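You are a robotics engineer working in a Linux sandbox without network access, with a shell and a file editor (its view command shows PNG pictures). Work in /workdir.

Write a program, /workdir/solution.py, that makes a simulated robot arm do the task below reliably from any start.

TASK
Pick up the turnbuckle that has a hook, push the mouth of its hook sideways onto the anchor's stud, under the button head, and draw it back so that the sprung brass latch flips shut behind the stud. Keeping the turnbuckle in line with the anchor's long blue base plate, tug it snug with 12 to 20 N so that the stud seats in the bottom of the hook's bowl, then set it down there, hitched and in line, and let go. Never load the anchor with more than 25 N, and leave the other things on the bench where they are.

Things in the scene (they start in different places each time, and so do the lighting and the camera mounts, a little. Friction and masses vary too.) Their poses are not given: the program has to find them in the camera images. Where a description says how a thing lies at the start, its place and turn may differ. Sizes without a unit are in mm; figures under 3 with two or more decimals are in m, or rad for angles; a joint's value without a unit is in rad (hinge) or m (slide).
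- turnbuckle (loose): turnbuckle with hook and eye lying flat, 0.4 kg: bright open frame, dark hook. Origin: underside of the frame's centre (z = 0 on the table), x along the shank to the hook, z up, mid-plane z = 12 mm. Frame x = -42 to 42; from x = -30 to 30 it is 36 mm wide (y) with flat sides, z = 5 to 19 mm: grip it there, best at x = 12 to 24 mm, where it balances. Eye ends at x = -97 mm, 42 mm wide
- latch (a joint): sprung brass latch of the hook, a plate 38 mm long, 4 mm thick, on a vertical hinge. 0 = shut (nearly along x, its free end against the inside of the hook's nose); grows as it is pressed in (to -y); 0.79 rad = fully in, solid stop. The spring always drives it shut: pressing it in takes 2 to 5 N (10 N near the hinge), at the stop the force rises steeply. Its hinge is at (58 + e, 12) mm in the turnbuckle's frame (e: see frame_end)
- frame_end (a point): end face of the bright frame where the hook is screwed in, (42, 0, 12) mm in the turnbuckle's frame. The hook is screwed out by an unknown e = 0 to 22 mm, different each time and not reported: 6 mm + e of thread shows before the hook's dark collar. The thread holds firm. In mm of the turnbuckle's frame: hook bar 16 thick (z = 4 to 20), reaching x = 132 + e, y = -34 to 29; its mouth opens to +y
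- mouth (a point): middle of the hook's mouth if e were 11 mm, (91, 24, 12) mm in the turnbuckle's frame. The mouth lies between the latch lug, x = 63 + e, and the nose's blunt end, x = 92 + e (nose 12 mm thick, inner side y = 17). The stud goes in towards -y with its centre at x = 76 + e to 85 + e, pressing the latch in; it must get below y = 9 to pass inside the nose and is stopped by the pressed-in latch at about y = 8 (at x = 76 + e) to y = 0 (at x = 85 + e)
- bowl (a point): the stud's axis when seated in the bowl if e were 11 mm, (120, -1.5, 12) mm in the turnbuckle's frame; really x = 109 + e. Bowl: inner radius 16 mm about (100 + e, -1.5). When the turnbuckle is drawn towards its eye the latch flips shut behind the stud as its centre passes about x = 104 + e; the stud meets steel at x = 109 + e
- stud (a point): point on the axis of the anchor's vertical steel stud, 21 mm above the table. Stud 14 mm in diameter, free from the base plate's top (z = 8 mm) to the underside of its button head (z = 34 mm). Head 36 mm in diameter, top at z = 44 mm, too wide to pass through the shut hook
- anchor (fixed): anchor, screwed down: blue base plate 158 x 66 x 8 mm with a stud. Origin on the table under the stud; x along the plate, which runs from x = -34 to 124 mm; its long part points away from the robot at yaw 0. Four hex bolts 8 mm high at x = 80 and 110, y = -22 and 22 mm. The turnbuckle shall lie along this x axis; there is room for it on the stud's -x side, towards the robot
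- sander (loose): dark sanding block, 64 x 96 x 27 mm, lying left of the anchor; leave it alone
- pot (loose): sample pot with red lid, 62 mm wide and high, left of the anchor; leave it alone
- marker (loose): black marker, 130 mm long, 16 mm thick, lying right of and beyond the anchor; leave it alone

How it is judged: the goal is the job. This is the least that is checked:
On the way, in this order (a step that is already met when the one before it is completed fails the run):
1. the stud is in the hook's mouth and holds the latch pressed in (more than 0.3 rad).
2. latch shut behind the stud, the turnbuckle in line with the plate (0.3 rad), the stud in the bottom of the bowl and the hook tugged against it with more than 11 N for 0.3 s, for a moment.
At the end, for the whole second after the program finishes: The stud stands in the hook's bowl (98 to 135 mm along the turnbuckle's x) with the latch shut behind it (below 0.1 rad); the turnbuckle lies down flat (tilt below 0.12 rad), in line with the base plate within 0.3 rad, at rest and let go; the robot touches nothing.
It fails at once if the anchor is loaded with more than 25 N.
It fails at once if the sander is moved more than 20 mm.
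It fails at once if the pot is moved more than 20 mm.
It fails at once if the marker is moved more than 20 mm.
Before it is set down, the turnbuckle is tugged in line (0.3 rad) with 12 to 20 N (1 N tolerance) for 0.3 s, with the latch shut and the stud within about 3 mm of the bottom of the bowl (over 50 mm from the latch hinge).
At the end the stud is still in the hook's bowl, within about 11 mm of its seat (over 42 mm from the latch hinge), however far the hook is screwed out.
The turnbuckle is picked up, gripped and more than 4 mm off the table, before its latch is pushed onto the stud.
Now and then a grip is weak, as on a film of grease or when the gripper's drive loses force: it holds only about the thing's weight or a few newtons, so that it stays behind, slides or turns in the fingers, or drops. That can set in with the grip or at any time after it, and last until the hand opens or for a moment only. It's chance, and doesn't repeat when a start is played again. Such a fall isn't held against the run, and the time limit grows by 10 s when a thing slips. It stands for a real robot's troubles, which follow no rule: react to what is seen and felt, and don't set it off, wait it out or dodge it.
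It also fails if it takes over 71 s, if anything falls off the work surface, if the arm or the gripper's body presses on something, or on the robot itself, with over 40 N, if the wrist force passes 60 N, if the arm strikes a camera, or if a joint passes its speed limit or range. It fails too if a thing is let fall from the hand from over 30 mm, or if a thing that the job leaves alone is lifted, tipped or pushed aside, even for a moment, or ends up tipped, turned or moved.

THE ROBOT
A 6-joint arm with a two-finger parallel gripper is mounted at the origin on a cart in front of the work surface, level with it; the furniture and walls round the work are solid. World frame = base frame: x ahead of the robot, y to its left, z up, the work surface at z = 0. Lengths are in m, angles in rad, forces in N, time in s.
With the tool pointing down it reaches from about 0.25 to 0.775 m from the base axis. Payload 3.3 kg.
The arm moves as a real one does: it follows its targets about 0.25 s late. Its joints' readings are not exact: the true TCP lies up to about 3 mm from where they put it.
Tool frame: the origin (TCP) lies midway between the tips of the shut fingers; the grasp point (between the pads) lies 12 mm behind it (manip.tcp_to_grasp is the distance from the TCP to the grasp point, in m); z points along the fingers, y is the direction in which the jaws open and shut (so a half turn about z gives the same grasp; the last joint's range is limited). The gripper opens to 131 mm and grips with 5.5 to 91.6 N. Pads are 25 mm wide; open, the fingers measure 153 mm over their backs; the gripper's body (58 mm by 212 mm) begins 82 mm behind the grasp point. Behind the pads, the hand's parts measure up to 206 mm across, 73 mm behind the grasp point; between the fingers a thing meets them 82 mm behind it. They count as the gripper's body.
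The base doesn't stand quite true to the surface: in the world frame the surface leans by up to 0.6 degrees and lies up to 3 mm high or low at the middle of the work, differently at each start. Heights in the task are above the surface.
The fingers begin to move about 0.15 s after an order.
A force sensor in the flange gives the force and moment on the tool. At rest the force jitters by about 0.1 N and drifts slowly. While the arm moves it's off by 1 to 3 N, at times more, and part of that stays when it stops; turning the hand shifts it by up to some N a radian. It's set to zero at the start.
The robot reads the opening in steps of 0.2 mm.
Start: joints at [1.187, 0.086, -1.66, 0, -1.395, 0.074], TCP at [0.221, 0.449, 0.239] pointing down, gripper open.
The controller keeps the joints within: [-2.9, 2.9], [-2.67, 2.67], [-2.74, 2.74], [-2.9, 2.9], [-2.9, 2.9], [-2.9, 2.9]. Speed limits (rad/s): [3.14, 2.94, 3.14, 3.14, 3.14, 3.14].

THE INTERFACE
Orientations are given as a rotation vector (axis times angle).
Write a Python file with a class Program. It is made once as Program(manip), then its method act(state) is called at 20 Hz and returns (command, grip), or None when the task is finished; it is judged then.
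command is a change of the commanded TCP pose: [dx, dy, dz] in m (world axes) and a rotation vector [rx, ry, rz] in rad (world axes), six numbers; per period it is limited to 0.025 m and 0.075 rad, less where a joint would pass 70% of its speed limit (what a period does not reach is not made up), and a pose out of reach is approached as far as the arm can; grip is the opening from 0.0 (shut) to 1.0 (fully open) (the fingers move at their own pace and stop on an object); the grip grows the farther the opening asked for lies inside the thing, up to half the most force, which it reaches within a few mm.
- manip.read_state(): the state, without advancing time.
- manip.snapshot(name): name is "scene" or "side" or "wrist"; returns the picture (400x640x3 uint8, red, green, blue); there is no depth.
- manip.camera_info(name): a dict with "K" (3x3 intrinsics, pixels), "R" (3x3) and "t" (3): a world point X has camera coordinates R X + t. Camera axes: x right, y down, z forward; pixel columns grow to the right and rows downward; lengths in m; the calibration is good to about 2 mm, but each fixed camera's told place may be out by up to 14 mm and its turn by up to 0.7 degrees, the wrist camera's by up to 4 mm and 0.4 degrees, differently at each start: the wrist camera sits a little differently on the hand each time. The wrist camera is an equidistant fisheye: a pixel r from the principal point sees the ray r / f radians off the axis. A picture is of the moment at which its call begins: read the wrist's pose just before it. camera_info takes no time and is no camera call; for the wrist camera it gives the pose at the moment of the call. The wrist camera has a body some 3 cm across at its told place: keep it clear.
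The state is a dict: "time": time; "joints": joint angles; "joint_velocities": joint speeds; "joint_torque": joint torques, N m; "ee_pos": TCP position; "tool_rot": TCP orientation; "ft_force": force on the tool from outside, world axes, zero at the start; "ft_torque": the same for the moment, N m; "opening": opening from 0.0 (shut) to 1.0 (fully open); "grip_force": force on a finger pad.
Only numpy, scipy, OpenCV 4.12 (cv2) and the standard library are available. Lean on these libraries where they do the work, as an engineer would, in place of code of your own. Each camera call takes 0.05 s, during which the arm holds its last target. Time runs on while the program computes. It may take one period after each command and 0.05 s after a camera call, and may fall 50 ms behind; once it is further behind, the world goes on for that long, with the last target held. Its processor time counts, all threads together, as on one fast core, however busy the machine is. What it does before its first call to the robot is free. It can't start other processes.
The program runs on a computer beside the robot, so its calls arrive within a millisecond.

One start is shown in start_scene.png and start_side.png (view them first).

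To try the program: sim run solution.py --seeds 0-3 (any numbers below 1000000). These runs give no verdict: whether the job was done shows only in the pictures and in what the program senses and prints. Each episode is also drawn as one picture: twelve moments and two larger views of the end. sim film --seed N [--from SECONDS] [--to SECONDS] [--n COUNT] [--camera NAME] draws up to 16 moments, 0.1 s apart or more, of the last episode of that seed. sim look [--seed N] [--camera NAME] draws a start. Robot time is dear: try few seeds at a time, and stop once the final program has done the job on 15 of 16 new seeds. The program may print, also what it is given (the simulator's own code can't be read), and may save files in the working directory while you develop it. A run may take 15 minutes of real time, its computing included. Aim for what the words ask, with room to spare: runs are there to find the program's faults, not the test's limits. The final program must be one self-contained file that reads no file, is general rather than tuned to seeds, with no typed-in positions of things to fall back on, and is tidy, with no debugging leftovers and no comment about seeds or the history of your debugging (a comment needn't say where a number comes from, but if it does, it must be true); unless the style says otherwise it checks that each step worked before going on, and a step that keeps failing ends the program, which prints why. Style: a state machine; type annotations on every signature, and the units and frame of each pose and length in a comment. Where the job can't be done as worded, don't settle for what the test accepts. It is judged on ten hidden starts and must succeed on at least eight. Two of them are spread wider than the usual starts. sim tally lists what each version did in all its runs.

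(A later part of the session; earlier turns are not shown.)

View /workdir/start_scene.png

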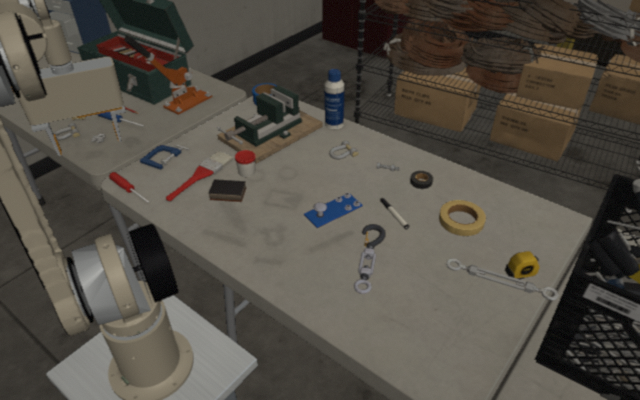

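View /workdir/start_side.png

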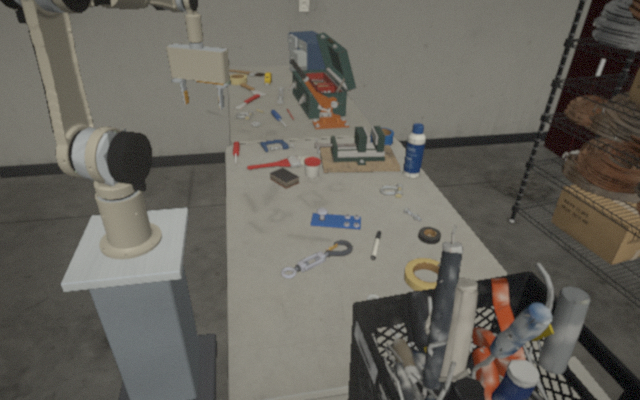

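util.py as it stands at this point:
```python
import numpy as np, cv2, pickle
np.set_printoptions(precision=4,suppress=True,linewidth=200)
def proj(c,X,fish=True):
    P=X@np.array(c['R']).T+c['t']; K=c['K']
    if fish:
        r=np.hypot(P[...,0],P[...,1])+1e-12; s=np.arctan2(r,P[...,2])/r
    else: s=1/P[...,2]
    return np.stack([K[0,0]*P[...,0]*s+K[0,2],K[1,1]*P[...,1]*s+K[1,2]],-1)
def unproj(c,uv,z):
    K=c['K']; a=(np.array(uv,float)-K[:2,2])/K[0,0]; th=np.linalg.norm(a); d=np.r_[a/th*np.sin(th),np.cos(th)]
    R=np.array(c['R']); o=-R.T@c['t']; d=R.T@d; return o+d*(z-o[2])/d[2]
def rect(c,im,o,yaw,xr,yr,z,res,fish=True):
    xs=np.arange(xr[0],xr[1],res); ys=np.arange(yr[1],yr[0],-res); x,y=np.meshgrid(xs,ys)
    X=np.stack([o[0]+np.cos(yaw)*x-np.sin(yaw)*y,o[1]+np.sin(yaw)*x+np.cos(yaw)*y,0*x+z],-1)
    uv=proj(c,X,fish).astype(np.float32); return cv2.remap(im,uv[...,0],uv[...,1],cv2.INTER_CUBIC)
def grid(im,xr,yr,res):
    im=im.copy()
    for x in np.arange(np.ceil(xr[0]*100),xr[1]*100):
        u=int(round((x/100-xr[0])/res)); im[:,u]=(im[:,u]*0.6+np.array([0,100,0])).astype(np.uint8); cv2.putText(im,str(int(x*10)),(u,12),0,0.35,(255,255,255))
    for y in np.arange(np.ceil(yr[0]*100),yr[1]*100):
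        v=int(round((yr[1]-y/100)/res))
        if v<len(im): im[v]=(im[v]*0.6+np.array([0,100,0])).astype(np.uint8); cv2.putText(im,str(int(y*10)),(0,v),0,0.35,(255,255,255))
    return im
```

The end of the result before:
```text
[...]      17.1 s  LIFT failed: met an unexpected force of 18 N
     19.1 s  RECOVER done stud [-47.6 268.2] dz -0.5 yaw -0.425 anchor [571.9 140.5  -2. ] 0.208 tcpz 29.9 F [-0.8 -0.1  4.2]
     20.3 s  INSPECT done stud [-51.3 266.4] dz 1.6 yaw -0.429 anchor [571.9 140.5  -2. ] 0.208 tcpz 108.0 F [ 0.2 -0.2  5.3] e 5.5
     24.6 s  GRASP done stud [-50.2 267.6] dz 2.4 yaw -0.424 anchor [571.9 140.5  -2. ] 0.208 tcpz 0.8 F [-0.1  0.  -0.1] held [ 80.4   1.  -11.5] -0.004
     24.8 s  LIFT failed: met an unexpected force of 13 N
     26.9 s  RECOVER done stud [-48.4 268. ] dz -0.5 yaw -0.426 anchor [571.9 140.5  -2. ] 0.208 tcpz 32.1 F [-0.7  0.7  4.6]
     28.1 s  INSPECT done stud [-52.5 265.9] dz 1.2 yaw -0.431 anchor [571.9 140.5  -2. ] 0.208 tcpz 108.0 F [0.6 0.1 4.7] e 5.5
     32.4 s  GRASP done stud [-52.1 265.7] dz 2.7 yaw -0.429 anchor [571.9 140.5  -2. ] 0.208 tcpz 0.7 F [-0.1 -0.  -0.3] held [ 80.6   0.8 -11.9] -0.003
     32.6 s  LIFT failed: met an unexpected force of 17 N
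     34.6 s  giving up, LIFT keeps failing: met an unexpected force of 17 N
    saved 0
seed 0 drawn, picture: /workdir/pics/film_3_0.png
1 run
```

```bash
cd /workdir; cat > tr.py <<'E'
import sys; from util import *
np.set_printoptions(precision=2,suppress=True)
sh,log=pickle.load(open(f'data/r_{sys.argv[1]}.pkl','rb'))
step=int(sys.argv[4]) if len(sys.argv)>4 else 1
for c,st,p,t in log[::step]:
    if float(sys.argv[2])<=st['time']<=float(sys.argv[3]): print(c,round(st['time'],2),p*1e3,st['ee_pos']*1e3,st['ft_force']-t,st['ft_torque'],round(st['opening']*131,1),round(st['grip_force'],1))
E
python3 tr.py 0 6 11.4
```

View /workdir/pics/film_3_0.png

```text
GRASP 6.03 [ 514.95 -127.88    8.96] [ 517.38 -127.98   31.63] [ 5.1  -6.62  0.42] [-0.22 -0.16 -0.08] 67.9 0.0
GRASP 6.08 [ 514.95 -127.88    8.96] [ 516.5  -127.86   26.21] [ 4.7  -5.85 -0.54] [-0.22 -0.15 -0.07] 67.9 0.0
GRASP 6.13 [ 514.95 -127.88    8.96] [ 515.73 -127.75   21.43] [ 4.   -6.88 -0.3 ] [-0.22 -0.15 -0.07] 67.9 0.0
GRASP 6.18 [ 514.95 -127.88    8.96] [ 515.22 -127.68   17.64] [ 4.39 -6.74  0.24] [-0.22 -0.15 -0.07] 67.9 0.0
GRASP 6.23 [ 514.95 -127.88    8.96] [ 514.97 -127.65   14.91] [ 4.07 -7.04 -0.21] [-0.23 -0.15 -0.08] 67.9 0.0
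GRASP 6.28 [ 514.95 -127.88    8.96] [ 514.96 -127.66   13.13] [ 3.9  -6.58 -0.3 ] [-0.22 -0.15 -0.08] 67.9 0.0
GRASP 6.33 [ 514.95 -127.88    8.96] [ 515.09 -127.69   12.05] [ 4.46 -6.71  0.19] [-0.21 -0.16 -0.08] 67.9 0.0
GRASP 6.38 [ 514.95 -127.88    8.96] [ 515.26 -127.72   11.41] [ 4.74 -6.58  0.11] [-0.21 -0.16 -0.08] 67.9 0.0
GRASP 6.43 [ 514.95 -127.88    8.96] [ 515.4  -127.74   11.  ] [ 4.48 -6.65  0.25] [-0.22 -0.16 -0.07] 67.9 0.0
GRASP 6.48 [ 514.95 -127.88    8.96] [ 515.46 -127.75   10.71] [ 4.46 -6.57  0.32] [-0.22 -0.15 -0.07] 67.9 0.0
GRASP 6.53 [ 514.95 -127.88    8.96] [ 515.46 -127.75   10.46] [ 4.49 -6.82  0.52] [-0.22 -0.16 -0.07] 67.9 0.0
GRASP 6.58 [ 514.95 -127.88    8.96] [ 515.43 -127.75   10.25] [ 4.63 -6.59  0.43] [-0.21 -0.15 -0.07] 67.9 0.0
GRASP 6.63 [ 514.95 -127.88    8.96] [ 515.37 -127.74   10.07] [ 4.49 -6.41  0.4 ] [-0.22 -0.15 -0.07] 67.9 0.0
GRASP 6.68 [ 514.95 -127.88    8.96] [ 515.32 -127.73    9.91] [ 4.98 -6.58  0.32] [-0.21 -0.15 -0.07] 67.9 0.0
GRASP 6.73 [ 514.95 -127.88    8.96] [ 515.27 -127.72    9.78] [ 4.77 -6.56  0.45] [-0.22 -0.16 -0.08] 67.9 0.0
GRASP 6.78 [ 514.95 -127.88    8.96] [ 515.22 -127.71    9.68] [ 4.43 -6.35  0.34] [-0.21 -0.15 -0.08] 67.9 0.0
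GRASP 6.83 [ 514.95 -127.88    8.96] [ 515.19 -127.71    9.61] [ 4.3  -6.33  0.36] [-0.22 -0.15 -0.07] 67.9 0.0
GRASP 6.88 [ 514.95 -127.88    8.96] [ 515.17 -127.7     9.56] [ 4.48 -6.35  0.25] [-0.21 -0.15 -0.07] 67.9 0.0
GRASP 6.93 [ 514.95 -127.88    8.56] [ 515.15 -127.7     9.52] [0.15 0.   0.08] [-0.21 -0.16 -0.07] 67.9 0.0
GRASP 6.98 [ 514.95 -127.88    8.16] [ 515.13 -127.69    9.49] [0.02 0.01 0.02] [-0.21 -0.15 -0.08] 67.9 0.0
GRASP 7.03 [ 514.95 -127.88    7.76] [ 515.13 -127.69    9.45] [ 0.21 -0.39 -0.1 ] [-0.21 -0.15 -0.08] 67.9 0.0
GRASP 7.08 [ 514.95 -127.88    7.36] [ 515.14 -127.7     9.38] [ 0.32 -0.09 -0.19] [-0.22 -0.15 -0.07] 67.9 0.0
GRASP 7.13 [ 514.95 -127.88    6.96] [ 515.15 -127.7     9.23] [-0.16  0.01  0.04] [-0.21 -0.16 -0.06] 67.9 0.0
GRASP 7.18 [ 514.95 -127.88    6.56] [ 515.15 -127.7     8.99] [-0.14  0.17  0.16] [-0.21 -0.16 -0.07] 67.9 0.0
GRASP 7.23 [ 514.95 -127.88    6.16] [ 515.13 -127.7     8.69] [ 0.27  0.26 -0.11] [-0.2  -0.16 -0.07] 67.9 0.0
GRASP 7.28 [ 514.95 -127.88    5.76] [ 515.11 -127.69    8.35] [ 0.47  0.   -0.11] [-0.21 -0.16 -0.08] 67.9 0.0
GRASP 7.33 [ 514.95 -127.88    5.36] [ 515.08 -127.69    7.97] [ 0.24 -0.26 -0.36] [-0.22 -0.15 -0.08] 67.9 0.0
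GRASP 7.38 [ 514.95 -127.88    4.96] [ 515.06 -127.69    7.59] [ 0.37 -0.44 -0.05] [-0.22 -0.16 -0.08] 67.9 0.0
GRASP 7.43 [ 514.95 -127.88    4.56] [ 515.06 -127.68    7.21] [ 0.27 -0.23 -0.13] [-0.22 -0.16 -0.08] 67.9 0.0
GRASP 7.48 [ 514.95 -127.88    4.16] [ 515.05 -127.68    6.82] [ 0.51 -0.15 -0.28] [-0.22 -0.17 -0.08] 67.9 0.0
GRASP 7.53 [ 514.95 -127.88    3.76] [ 515.06 -127.68    6.43] [ 0.49 -0.06 -0.2 ] [-0.21 -0.17 -0.08] 67.9 0.0
GRASP 7.58 [ 514.95 -127.88    3.36] [ 515.06 -127.68    6.05] [ 0.74 -0.16 -0.21] [-0.21 -0.16 -0.08] 67.9 0.0
GRASP 7.63 [ 514.95 -127.88    2.96] [ 515.06 -127.68    5.66] [ 0.39 -0.17 -0.11] [-0.2  -0.17 -0.08] 67.9 0.0
GRASP 7.68 [ 514.95 -127.88    2.56] [ 515.07 -127.68    5.26] [ 0.11 -0.15 -0.01] [-0.22 -0.17 -0.08] 67.9 0.0
GRASP 7.73 [ 514.95 -127.88    2.16] [ 515.07 -127.68    4.87] [ 0.4   0.21 -0.06] [-0.22 -0.16 -0.08] 67.9 0.0
GRASP 7.78 [ 514.95 -127.88    1.76] [ 515.07 -127.68    4.48] [ 0.6   0.19 -0.52] [-0.21 -0.17 -0.07] 67.9 0.0
GRASP 7.83 [ 514.95 -127.88    1.36] [ 515.07 -127.69    4.08] [ 0.3  -0.04  0.04] [-0.21 -0.16 -0.08] 67.9 0.0
GRASP 7.88 [ 514.95 -127.88    0.96] [ 515.07 -127.69    3.68] [ 0.39 -0.31  0.21] [-0.22 -0.17 -0.07] 67.9 0.0
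GRASP 7.93 [ 514.95 -127.88    0.56] [ 515.07 -127.68    3.28] [ 0.57  0.21 -0.09] [-0.22 -0.17 -0.07] 67.9 0.0
GRASP 7.98 [ 514.95 -127.88    0.16] [ 515.07 -127.68    2.88] [ 0.18 -0.39 -0.23] [-0.22 -0.16 -0.08] 67.9 0.0
GRASP 8.03 [ 514.95 -127.88   -0.24] [ 515.07 -127.68    2.48] [ 0.17 -0.45 -0.16] [-0.22 -0.17 -0.08] 67.9 0.0
GRASP 8.08 [ 514.95 -127.88   -0.64] [ 515.07 -127.69    2.09] [ 0.55 -0.   -0.03] [-0.21 -0.17 -0.07] 67.9 0.0
GRASP 8.13 [ 514.95 -127.88   -1.04] [ 515.07 -127.68    1.69] [ 0.4  -0.28 -0.32] [-0.22 -0.16 -0.08] 67.9 0.0
GRASP 8.18 [ 514.95 -127.88   -1.44] [ 515.07 -127.68    1.29] [ 0.31 -0.18 -0.01] [-0.22 -0.15 -0.07] 67.9 0.0
GRASP 8.23 [ 514.95 -127.88    0.94] [ 515.09 -127.69    0.94] [-0.71  0.02  6.13] [ 0.08  0.02 -0.03] 67.9 3.1
GRASP 8.28 [ 514.95 -127.88    3.44] [ 515.09 -127.69    0.87] [-1.72  0.16 13.94] [ 0.41  0.07 -0.01] 67.9 7.0
GRASP 8.33 [ 514.95 -127.88    3.44] [ 515.09 -127.69    0.87] [-1.56 -0.1  13.83] [ 0.41  0.08 -0.  ] 67.9 6.9
GRASP 8.38 [ 514.95 -127.88    3.44] [ 515.09 -127.69    0.87] [-1.75  0.4  13.93] [ 0.41  0.09 -0.  ] 67.9 6.9
GRASP 8.43 [ 514.95 -127.88    3.44] [ 515.09 -127.69    0.87] [-1.73  0.06 14.01] [ 0.41  0.08 -0.  ] 67.9 6.9
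GRASP 8.48 [ 514.95 -127.88    3.44] [ 515.09 -127.69    0.87] [-1.61  0.2  14.  ] [ 0.41  0.09 -0.01] 67.9 6.9
GRASP 8.53 [ 514.95 -127.88    3.44] [ 515.09 -127.69    0.87] [-1.71  0.32 14.04] [ 0.41  0.08 -0.01] 67.9 6.9
GRASP 8.58 [ 514.95 -127.88    3.44] [ 515.09 -127.69    0.87] [-1.65  0.43 13.95] [ 0.41  0.08 -0.01] 67.9 6.9
GRASP 8.63 [ 514.95 -127.88    3.44] [ 515.2  -127.55    0.86] [ 3.85  6.72 11.18] [ 2.01 -1.14 -0.11] 62.9 5.9
GRASP 8.68 [ 514.95 -127.88    3.44] [ 515.19 -127.53    0.85] [3.55 7.19 9.85] [ 1.69 -1.   -0.11] 53.6 4.9
GRASP 8.73 [ 514.95 -127.88    3.44] [ 515.16 -127.55    0.84] [3.42 6.1  9.23] [ 1.47 -0.89 -0.11] 42.8 4.6
GRASP 8.78 [ 514.95 -127.88    3.44] [ 515.15 -127.56    0.83] [3.13 5.21 8.43] [ 1.16 -0.83 -0.17] 35.7 46.9
GRASP 8.83 [ 514.95 -127.88    3.44] [ 515.16 -127.56    0.84] [3.01 5.21 8.23] [ 1.24 -0.85 -0.13] 35.7 46.8
GRASP 8.88 [ 514.95 -127.88    3.44] [ 515.16 -127.56    0.84] [3.02 5.25 8.08] [ 1.26 -0.85 -0.12] 35.7 46.8
GRASP 8.93 [ 514.95 -127.88    3.44] [ 515.15 -127.56    0.83] [2.86 5.29 8.1 ] [ 1.25 -0.85 -0.12] 35.7 46.8
GRASP 9.03 [ 514.95 -127.88    3.44] [ 515.15 -127.56    0.84] [3.18 5.3  8.35] [ 1.26 -0.85 -0.11] 35.7 46.8
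GRASP 9.08 [ 514.95 -127.88    3.44] [ 515.15 -127.56    0.83] [2.91 5.36 8.23] [ 1.26 -0.85 -0.12] 35.7 46.8
GRASP 9.13 [ 514.95 -127.88    3.44] [ 515.15 -127.56    0.84] [3.03 5.37 8.24] [ 1.26 -0.85 -0.11] 35.7 46.8
LIFT 9.18 [ 514.95 -127.88    4.19] [ 515.15 -127.56    0.84] [-0.09 -0.05  0.01] [ 1.25 -0.85 -0.12] 35.7 46.8
LIFT 9.23 [ 514.95 -127.88    6.21] [ 515.16 -127.56    0.84] [-0.01 -0.03 -0.06] [ 1.26 -0.86 -0.11] 35.7 46.8
LIFT 9.28 [ 514.95 -127.88    9.14] [ 515.15 -127.56    0.83] [ 0.1  -0.01 -0.01] [ 1.25 -0.86 -0.12] 35.7 46.8
LIFT 9.33 [ 514.95 -127.88   12.61] [ 515.16 -127.56    0.85] [ 0.54 -0.24 -3.49] [ 1.18 -0.93 -0.11] 35.7 46.6
LIFT 9.38 [ 515.05 -127.62    0.95] [ 515.05 -127.62    0.95] [ -0.98  -5.42 -12.48] [-0.13 -0.42 -0.1 ] 35.7 45.9
RECOVER 9.48 [ 515.05 -127.62    0.95] [ 512.95 -127.26    2.76] [ -3.08  -5.77 -13.67] [-0.2  -0.07 -0.08] 35.7 45.7
RECOVER 9.53 [ 515.05 -127.62    0.95] [ 512.79 -127.23    4.33] [ -3.01  -5.62 -13.23] [-0.18 -0.04 -0.08] 35.7 45.7
RECOVER 9.58 [ 515.05 -127.62    0.95] [ 513.14 -127.29    5.01] [ -2.7   -5.68 -12.94] [-0.2  -0.15 -0.07] 35.7 45.7
RECOVER 9.63 [ 515.05 -127.62    0.95] [ 513.14 -127.29    5.01] [ -2.43  -5.63 -13.55] [-0.21 -0.15 -0.08] 35.7 45.7
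RECOVER 9.68 [ 515.05 -127.62    0.95] [ 513.25 -127.31    4.99] [ -3.32  -5.69 -13.73] [-0.17 -0.03 -0.08] 35.7 45.7
RECOVER 9.73 [ 515.05 -127.62    0.95] [ 514.15 -127.47    5.  ] [ -2.9   -5.62 -13.84] [-0.19 -0.11 -0.08] 35.7 45.7
RECOVER 9.78 [ 515.05 -127.62    0.95] [ 515.05 -127.63    4.92] [ -2.77  -5.76 -13.42] [-0.21 -0.15 -0.07] 35.7 45.7
RECOVER 9.83 [ 515.05 -127.62    0.95] [ 515.44 -127.69    4.55] [ -2.75  -5.66 -13.1 ] [-0.2  -0.14 -0.07] 35.7 45.7
RECOVER 9.88 [ 515.05 -127.62    0.95] [ 515.52 -127.71    4.  ] [ -2.97  -5.86 -13.52] [-0.2  -0.11 -0.08] 35.7 45.7
RECOVER 9.93 [ 515.05 -127.62    0.55] [ 515.5  -127.7     3.41] [-0.34  0.22 -0.1 ] [-0.2  -0.11 -0.08] 35.7 45.7
RECOVER 9.98 [ 515.05 -127.62    0.15] [ 515.46 -127.7     2.88] [-0.26  0.17 -0.11] [-0.2  -0.11 -0.08] 35.7 45.7
RECOVER 10.03 [ 515.05 -127.62   -0.25] [ 515.43 -127.69    2.47] [ 0.    0.38 -0.34] [-0.19 -0.1  -0.07] 35.7 45.7
RECOVER 10.08 [ 515.05 -127.62   -0.65] [ 515.43 -127.69    2.13] [0.09 0.45 0.08] [-0.19 -0.11 -0.08] 35.7 45.7
RECOVER 10.13 [ 515.05 -127.62   -1.05] [ 515.49 -127.7     1.82] [ 0.37  0.2  -0.08] [-0.18 -0.11 -0.07] 35.7 45.7
RECOVER 10.18 [ 515.05 -127.62   -1.45] [ 515.55 -127.72    1.51] [0.18 0.33 0.01] [-0.18 -0.11 -0.08] 35.7 45.7
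RECOVER 10.23 [ 515.05 -127.62   -1.85] [ 515.62 -127.72    1.18] [-0.13  0.23  0.16] [-0.19 -0.12 -0.07] 35.7 45.7
RECOVER 10.28 [ 515.05 -127.62   -1.85] [ 515.67 -127.74    0.87] [-1.06  0.46  5.86] [ 0.03  0.16 -0.05] 35.7 48.7
RECOVER 10.33 [ 515.05 -127.62   -1.85] [ 515.66 -127.75    0.83] [-2.04  2.46 16.09] [ 0.55  0.36 -0.05] 35.7 50.3
RECOVER 10.38 [ 515.05 -127.62   -1.85] [ 515.66 -127.75    0.83] [-2.25  2.36 16.39] [ 0.55  0.36 -0.05] 35.7 50.2
RECOVER 10.43 [ 515.05 -127.62   -1.85] [ 515.68 -127.75    0.82] [-3.36  2.37 17.39] [ 0.61  0.65 -0.03] 35.7 50.2
RECOVER 10.48 [ 515.05 -127.62   -1.85] [ 515.64 -128.54    0.87] [-3.79 -5.96 15.89] [-1.44  0.83 -0.  ] 40.7 5.4
RECOVER 10.53 [ 515.05 -127.62   -1.85] [ 515.68 -129.57    0.93] [ -5.92 -11.18  20.49] [-2.24  1.12 -0.01] 50.0 7.8
RECOVER 10.58 [ 515.05 -127.62   -1.85] [ 515.7  -130.17    1.  ] [ -6.14 -12.13  22.  ] [-2.38  1.08 -0.01] 60.3 8.5
RECOVER 10.63 [ 515.05 -127.62   -1.85] [ 515.68 -130.44    1.02] [ -6.4  -13.15  23.31] [-2.49  1.15 -0.01] 65.3 9.2
RECOVER 10.68 [ 515.05 -127.62   -1.85] [ 515.64 -130.61    1.03] [ -6.9  -13.18  24.04] [-2.54  1.27  0.  ] 67.0 9.5
RECOVER 10.73 [ 515.05 -127.62   -1.85] [ 515.59 -130.73    1.03] [ -7.96 -13.43  24.11] [-2.54  1.42  0.02] 67.5 9.8
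RECOVER 10.78 [ 515.05 -127.62   -1.85] [ 515.56 -130.82    1.03] [ -8.9  -13.46  24.83] [-2.5   1.59  0.06] 67.8 10.0
RECOVER 10.83 [ 515.05 -127.62   -1.85] [ 515.55 -130.85    1.03] [ -9.14 -13.28  25.05] [-2.5   1.66  0.06] 67.8 10.1
RECOVER 10.88 [ 515.05 -127.62   -0.17] [ 515.54 -130.86    1.03] [ -9.2  -13.05  25.34] [-2.48  1.67  0.07] 67.8 10.1
RECOVER 10.93 [ 515.05 -127.62    4.37] [ 515.54 -130.87    1.03] [ -9.06 -13.21  25.02] [-2.48  1.68  0.07] 67.8 10.1
RECOVER 10.98 [ 515.05 -127.62   11.07] [ 515.54 -130.87    1.03] [ -9.01 -13.04  25.15] [-2.48  1.69  0.07] 67.8 10.1
RECOVER 11.03 [ 515.05 -127.62   19.2 ] [ 515.54 -130.87    1.04] [ -9.29 -13.16  25.19] [-2.47  1.7   0.07] 67.8 10.1
RECOVER 11.08 [ 515.05 -127.62   28.05] [ 515.54 -130.87    1.04] [ -8.86 -13.3   23.69] [-2.5   1.66  0.07] 67.8 9.6
RECOVER 11.13 [ 515.05 -127.62   36.9 ] [ 515.54 -130.5     1.47] [ 0.2  -0.44  3.56] [-0.23 -0.17 -0.07] 67.9 0.0
RECOVER 11.18 [ 515.05 -127.62   45.04] [ 514.32 -129.75    3.25] [0.11 0.06 2.5 ] [-0.26 -0.2  -0.08] 67.9 0.0
RECOVER 11.23 [ 515.05 -127.62   51.74] [ 512.31 -129.01    7.14] [-0.71  1.16  3.07] [-0.2  -0.1  -0.08] 67.9 0.0
RECOVER 11.28 [ 515.05 -127.62   56.28] [ 511.69 -128.7    13.43] [-1.01  0.21  3.37] [-0.2  -0.11 -0.08] 67.9 0.0
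RECOVER 11.33 [ 515.05 -127.62   57.95] [ 512.53 -128.73   21.43] [-1.08 -0.09  3.78] [-0.22 -0.13 -0.07] 67.9 0.0
INSPECT 11.38 [ 513.96 -127.19   59.35] [ 513.92 -128.88   30.01] [-0.15 -0.45  4.51] [-0.21 -0.16 -0.07] 67.9 0.0
```

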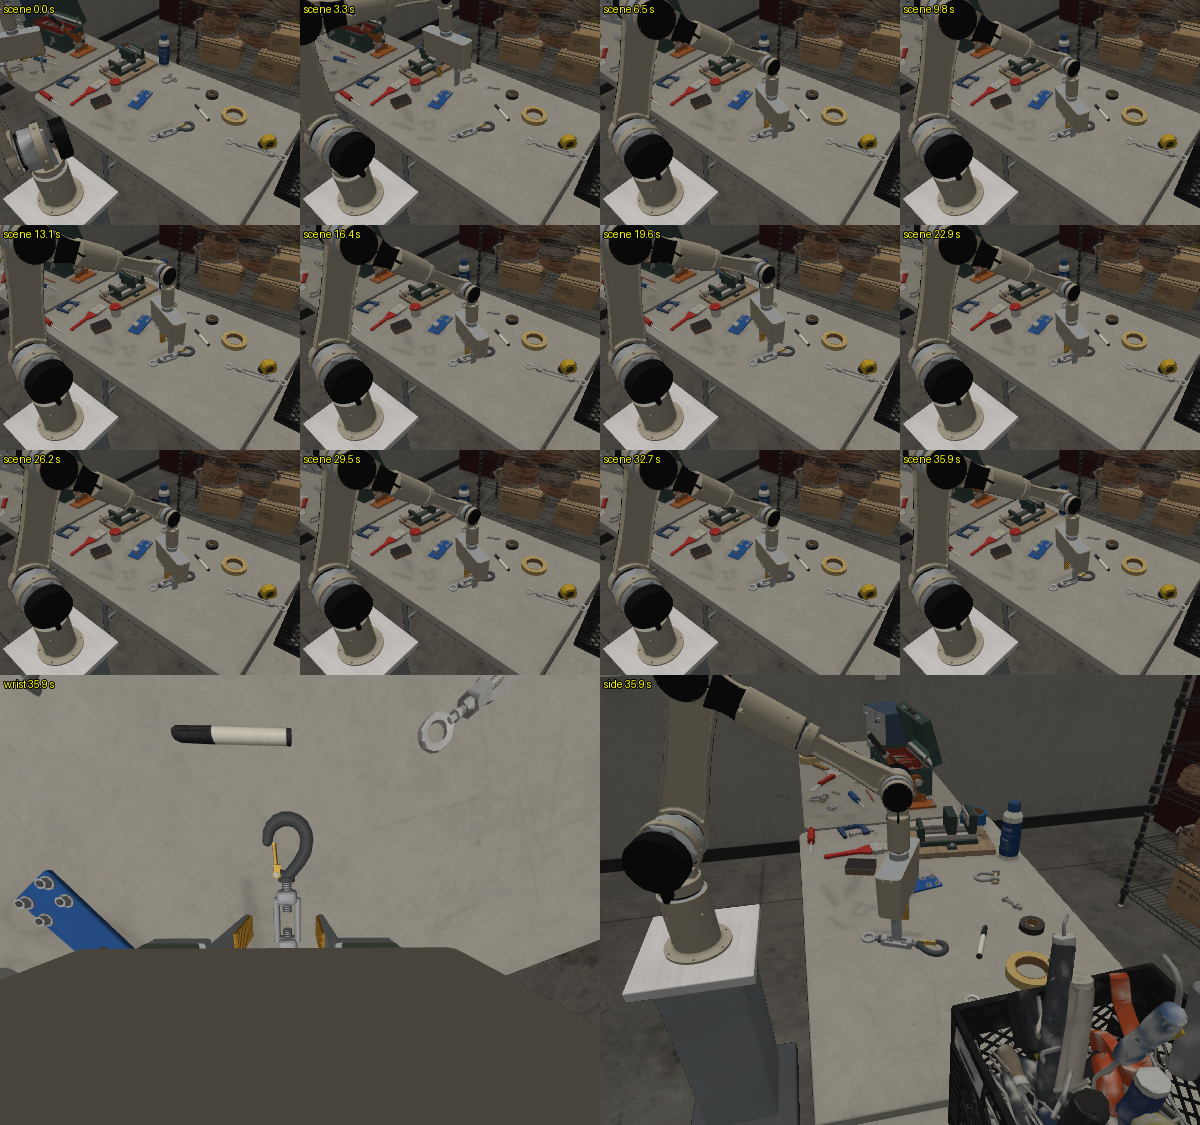

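```bash
cd /workdir; cat > probe2.py <<'E'
import numpy as np, pickle
from scipy.spatial.transform import Rotation as Ro
def down(yaw): return Ro.from_euler('z',yaw)*Ro.from_euler('x',np.pi)
class Program:
    def __init__(s,m):
        s.m=m; s.g=s.run(); s.log=[]
    def to(s,p,T,hold):
        p0=s.p.copy(); n=max(1,int(T*20))
        for i in range(1,n+1):
            s.p=p0+(np.array(p)-p0)*i/n
            yield np.r_[(np.array(p)-p0)/n,0,0,0]
        for i in range(int(hold*20)): yield np.zeros(6)
    def run(s):
        s.p=s.st['ee_pos'].copy(); r=Ro.from_rotvec(s.st['tool_rot']); p=np.array([0.48,0.08,0.10]); d=p-s.p; dr=(down(0)*r.inv()).as_rotvec(); prev=0
        for i in range(1,41):
            u=i/40; u=u*u*(3-2*u); s.p=s.p+d*(u-prev); yield np.r_[d,dr]*(u-prev); prev=u
        yield from s.to(p,0,1)
        for ax in (2,0,1):
            e=np.eye(3)[ax]*1e-3
            for a,T,h in ((2.5,0,1.5),(0,0,1.0),(10,1.5,0.8),(0,1.5,0.8),(-1,0,0.6),(1,0,1.0)):
                yield from s.to(p+a*e,T,h)
            yield from s.to(p,0,0.3)
        pickle.dump(s.log,open('data/p2.pkl','wb'))
    def act(s,st):
        s.st=st
        c=next(s.g,None)
        if c is None: return None
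        s.log.append((st,s.p.copy()))
        return c,1.0
E
sim run probe2.py --seeds 1; python3 -c "import matplotlib" ; cat > plot.py <<'E'
import numpy as np, cv2
def plot(t,rows,fn,W=1500,H=230):
    out=[]
    cols=[(200,0,0),(0,0,220),(0,150,0),(0,150,200),(150,0,150),(100,100,100)]
    for name,ys in rows:
        im=np.full((H,W,3),255,np.uint8); lo=min(np.min(y) for y in ys); hi=max(np.max(y) for y in ys); hi+=1e-6
        X=lambda t_:50+(t_-t[0])/(t[-1]-t[0])*(W-60); Y=lambda y:H-15-(y-lo)/(hi-lo)*(H-30)
        st=10**np.floor(np.log10((hi-lo)/3)); st*= 1 if (hi-lo)/st<12 else 2 if (hi-lo)/st<22 else 5
        for g in np.arange(np.ceil(lo/st)*st,hi,st): cv2.line(im,(50,int(Y(g))),(W,int(Y(g))),(225,)*3); cv2.putText(im,f'{g:.4g}',(0,int(Y(g))+4),0,0.35,(0,0,0))
        for g in np.arange(np.ceil(t[0]),t[-1]): cv2.line(im,(int(X(g)),0),(int(X(g)),H),(225,)*3); cv2.putText(im,f'{g:.0f}',(int(X(g)),H-2),0,0.35,(0,0,0))
        for y,c in zip(ys,cols): cv2.polylines(im,[np.c_[X(t),Y(y)].astype(np.int32)],False,c,1,cv2.LINE_AA)
        cv2.putText(im,name,(55,12),0,0.45,(0,0,0)); out.append(im)
    cv2.imwrite(fn,np.vstack(out))
E
python3 -c "
from plot import *; import pickle
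L=pickle.load(open('data/p2.pkl','rb'))[55:]
t=np.array([s['time'] for s,p in L]); P=np.array([p for s,p in L])*1e3; E=np.array([s['ee_pos'] for s,p in L])*1e3; T=np.array([s['joint_torque'] for s,p in L]); Q=np.array([s['joints'] for s,p in L])
plot(t,[('xyz'[i],[P[:,i],E[:,i]]) for i in range(3)]+[('tau',list((T-T.mean(0)).T[:3])),('q mrad',list((Q-Q[0]).T*1e3))],'m.png')"
```

View /workdir/m.png

```text
seed 1: ran (32.1 s)
  peaks (forces smoothed over 0.04 s; joint_speed as a share of its limit): {'wrist_N': 0.84, 'joint_speed': 0.24}
seed 1 drawn, picture: /workdir/pics/film_4_1.png
1 run
Traceback (most recent call last):
  File "<string>", line 1, in <module>
    import matplotlib
ModuleNotFoundError: No module named 'matplotlib'
```

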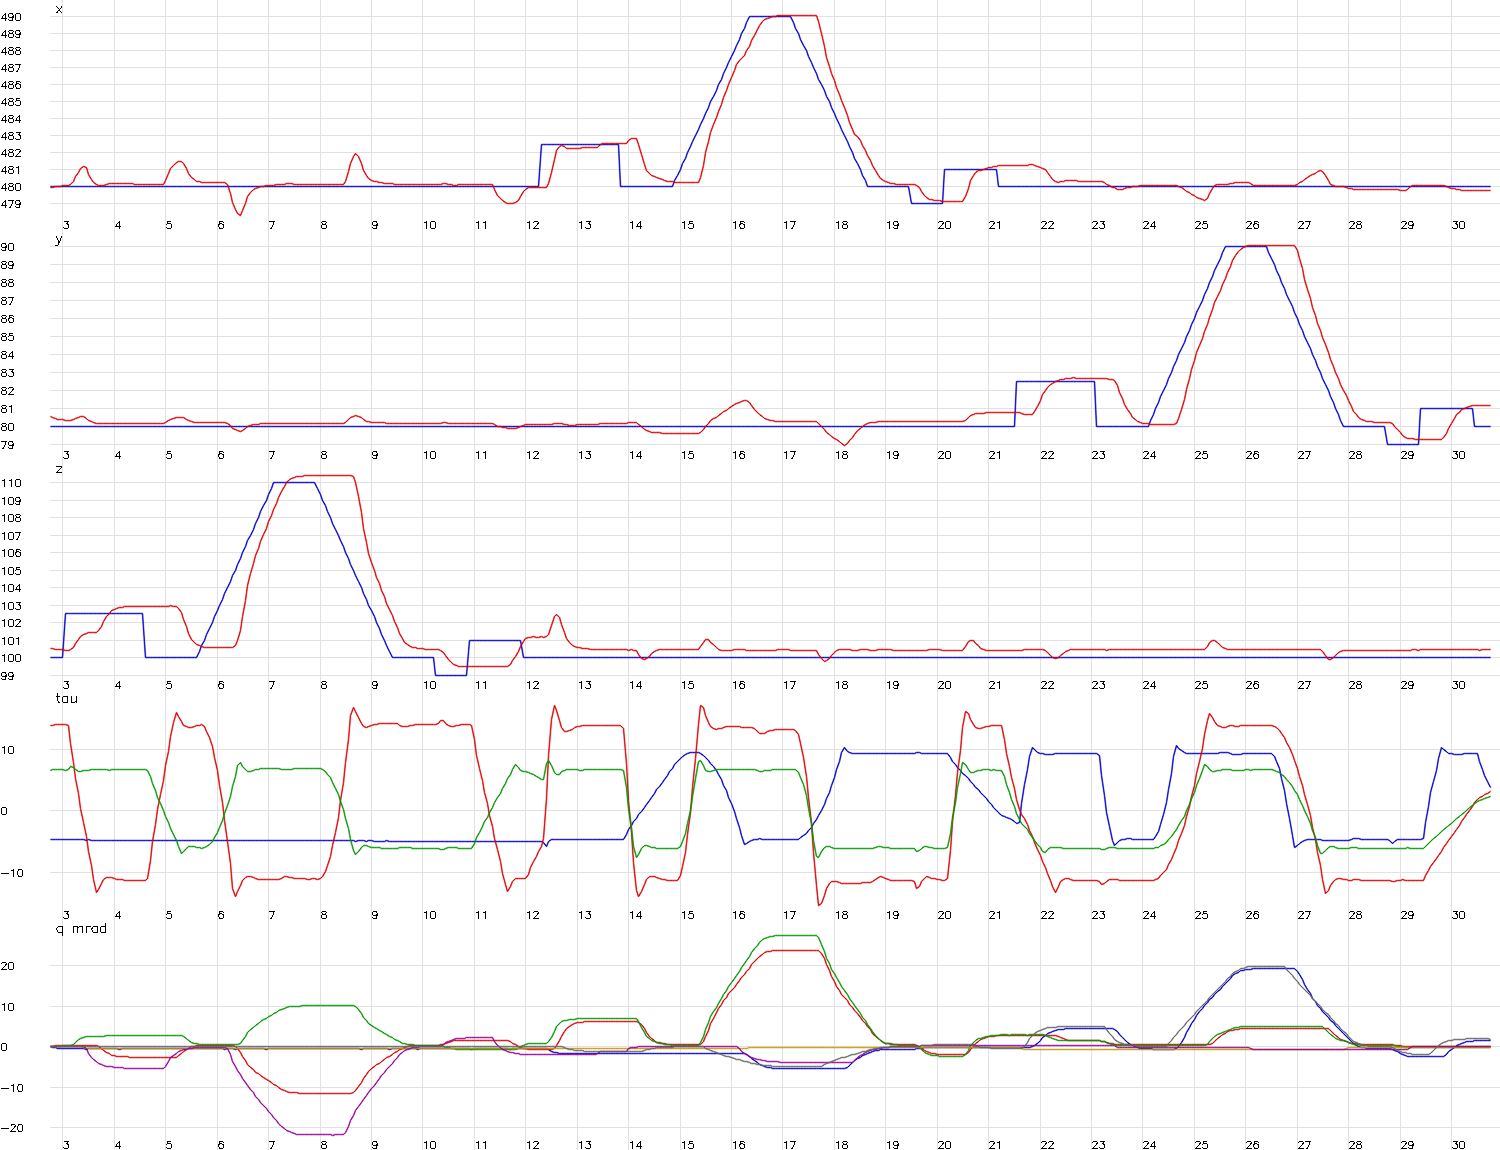

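```bash
cd /workdir; python3 -c "
from plot import *; import pickle
sh,L=pickle.load(open('data/r_0.pkl','rb')); L=[l for l in L if 7.5<l[1]['time']<11.3]
t=np.array([l[1]['time'] for l in L]); P=np.array([l[2] for l in L])*1e3; E=np.array([l[1]['ee_pos'] for l in L])*1e3; T=np.array([l[1]['joint_torque'] for l in L]); F=np.array([l[1]['ft_force'] for l in L]); Q=np.array([l[1]['joints'] for l in L])
plot(t,[('z',[np.minimum(P[:,2],13),np.minimum(E[:,2],13)]),('F',list((F-F[0]).T)),('tau',list((T-T[0]).T[:5])),('q',list((Q-Q[14]).T[:5].clip(-.008,.008)*1e3))],'m.png',H=260)"
```

View /workdir/m.png

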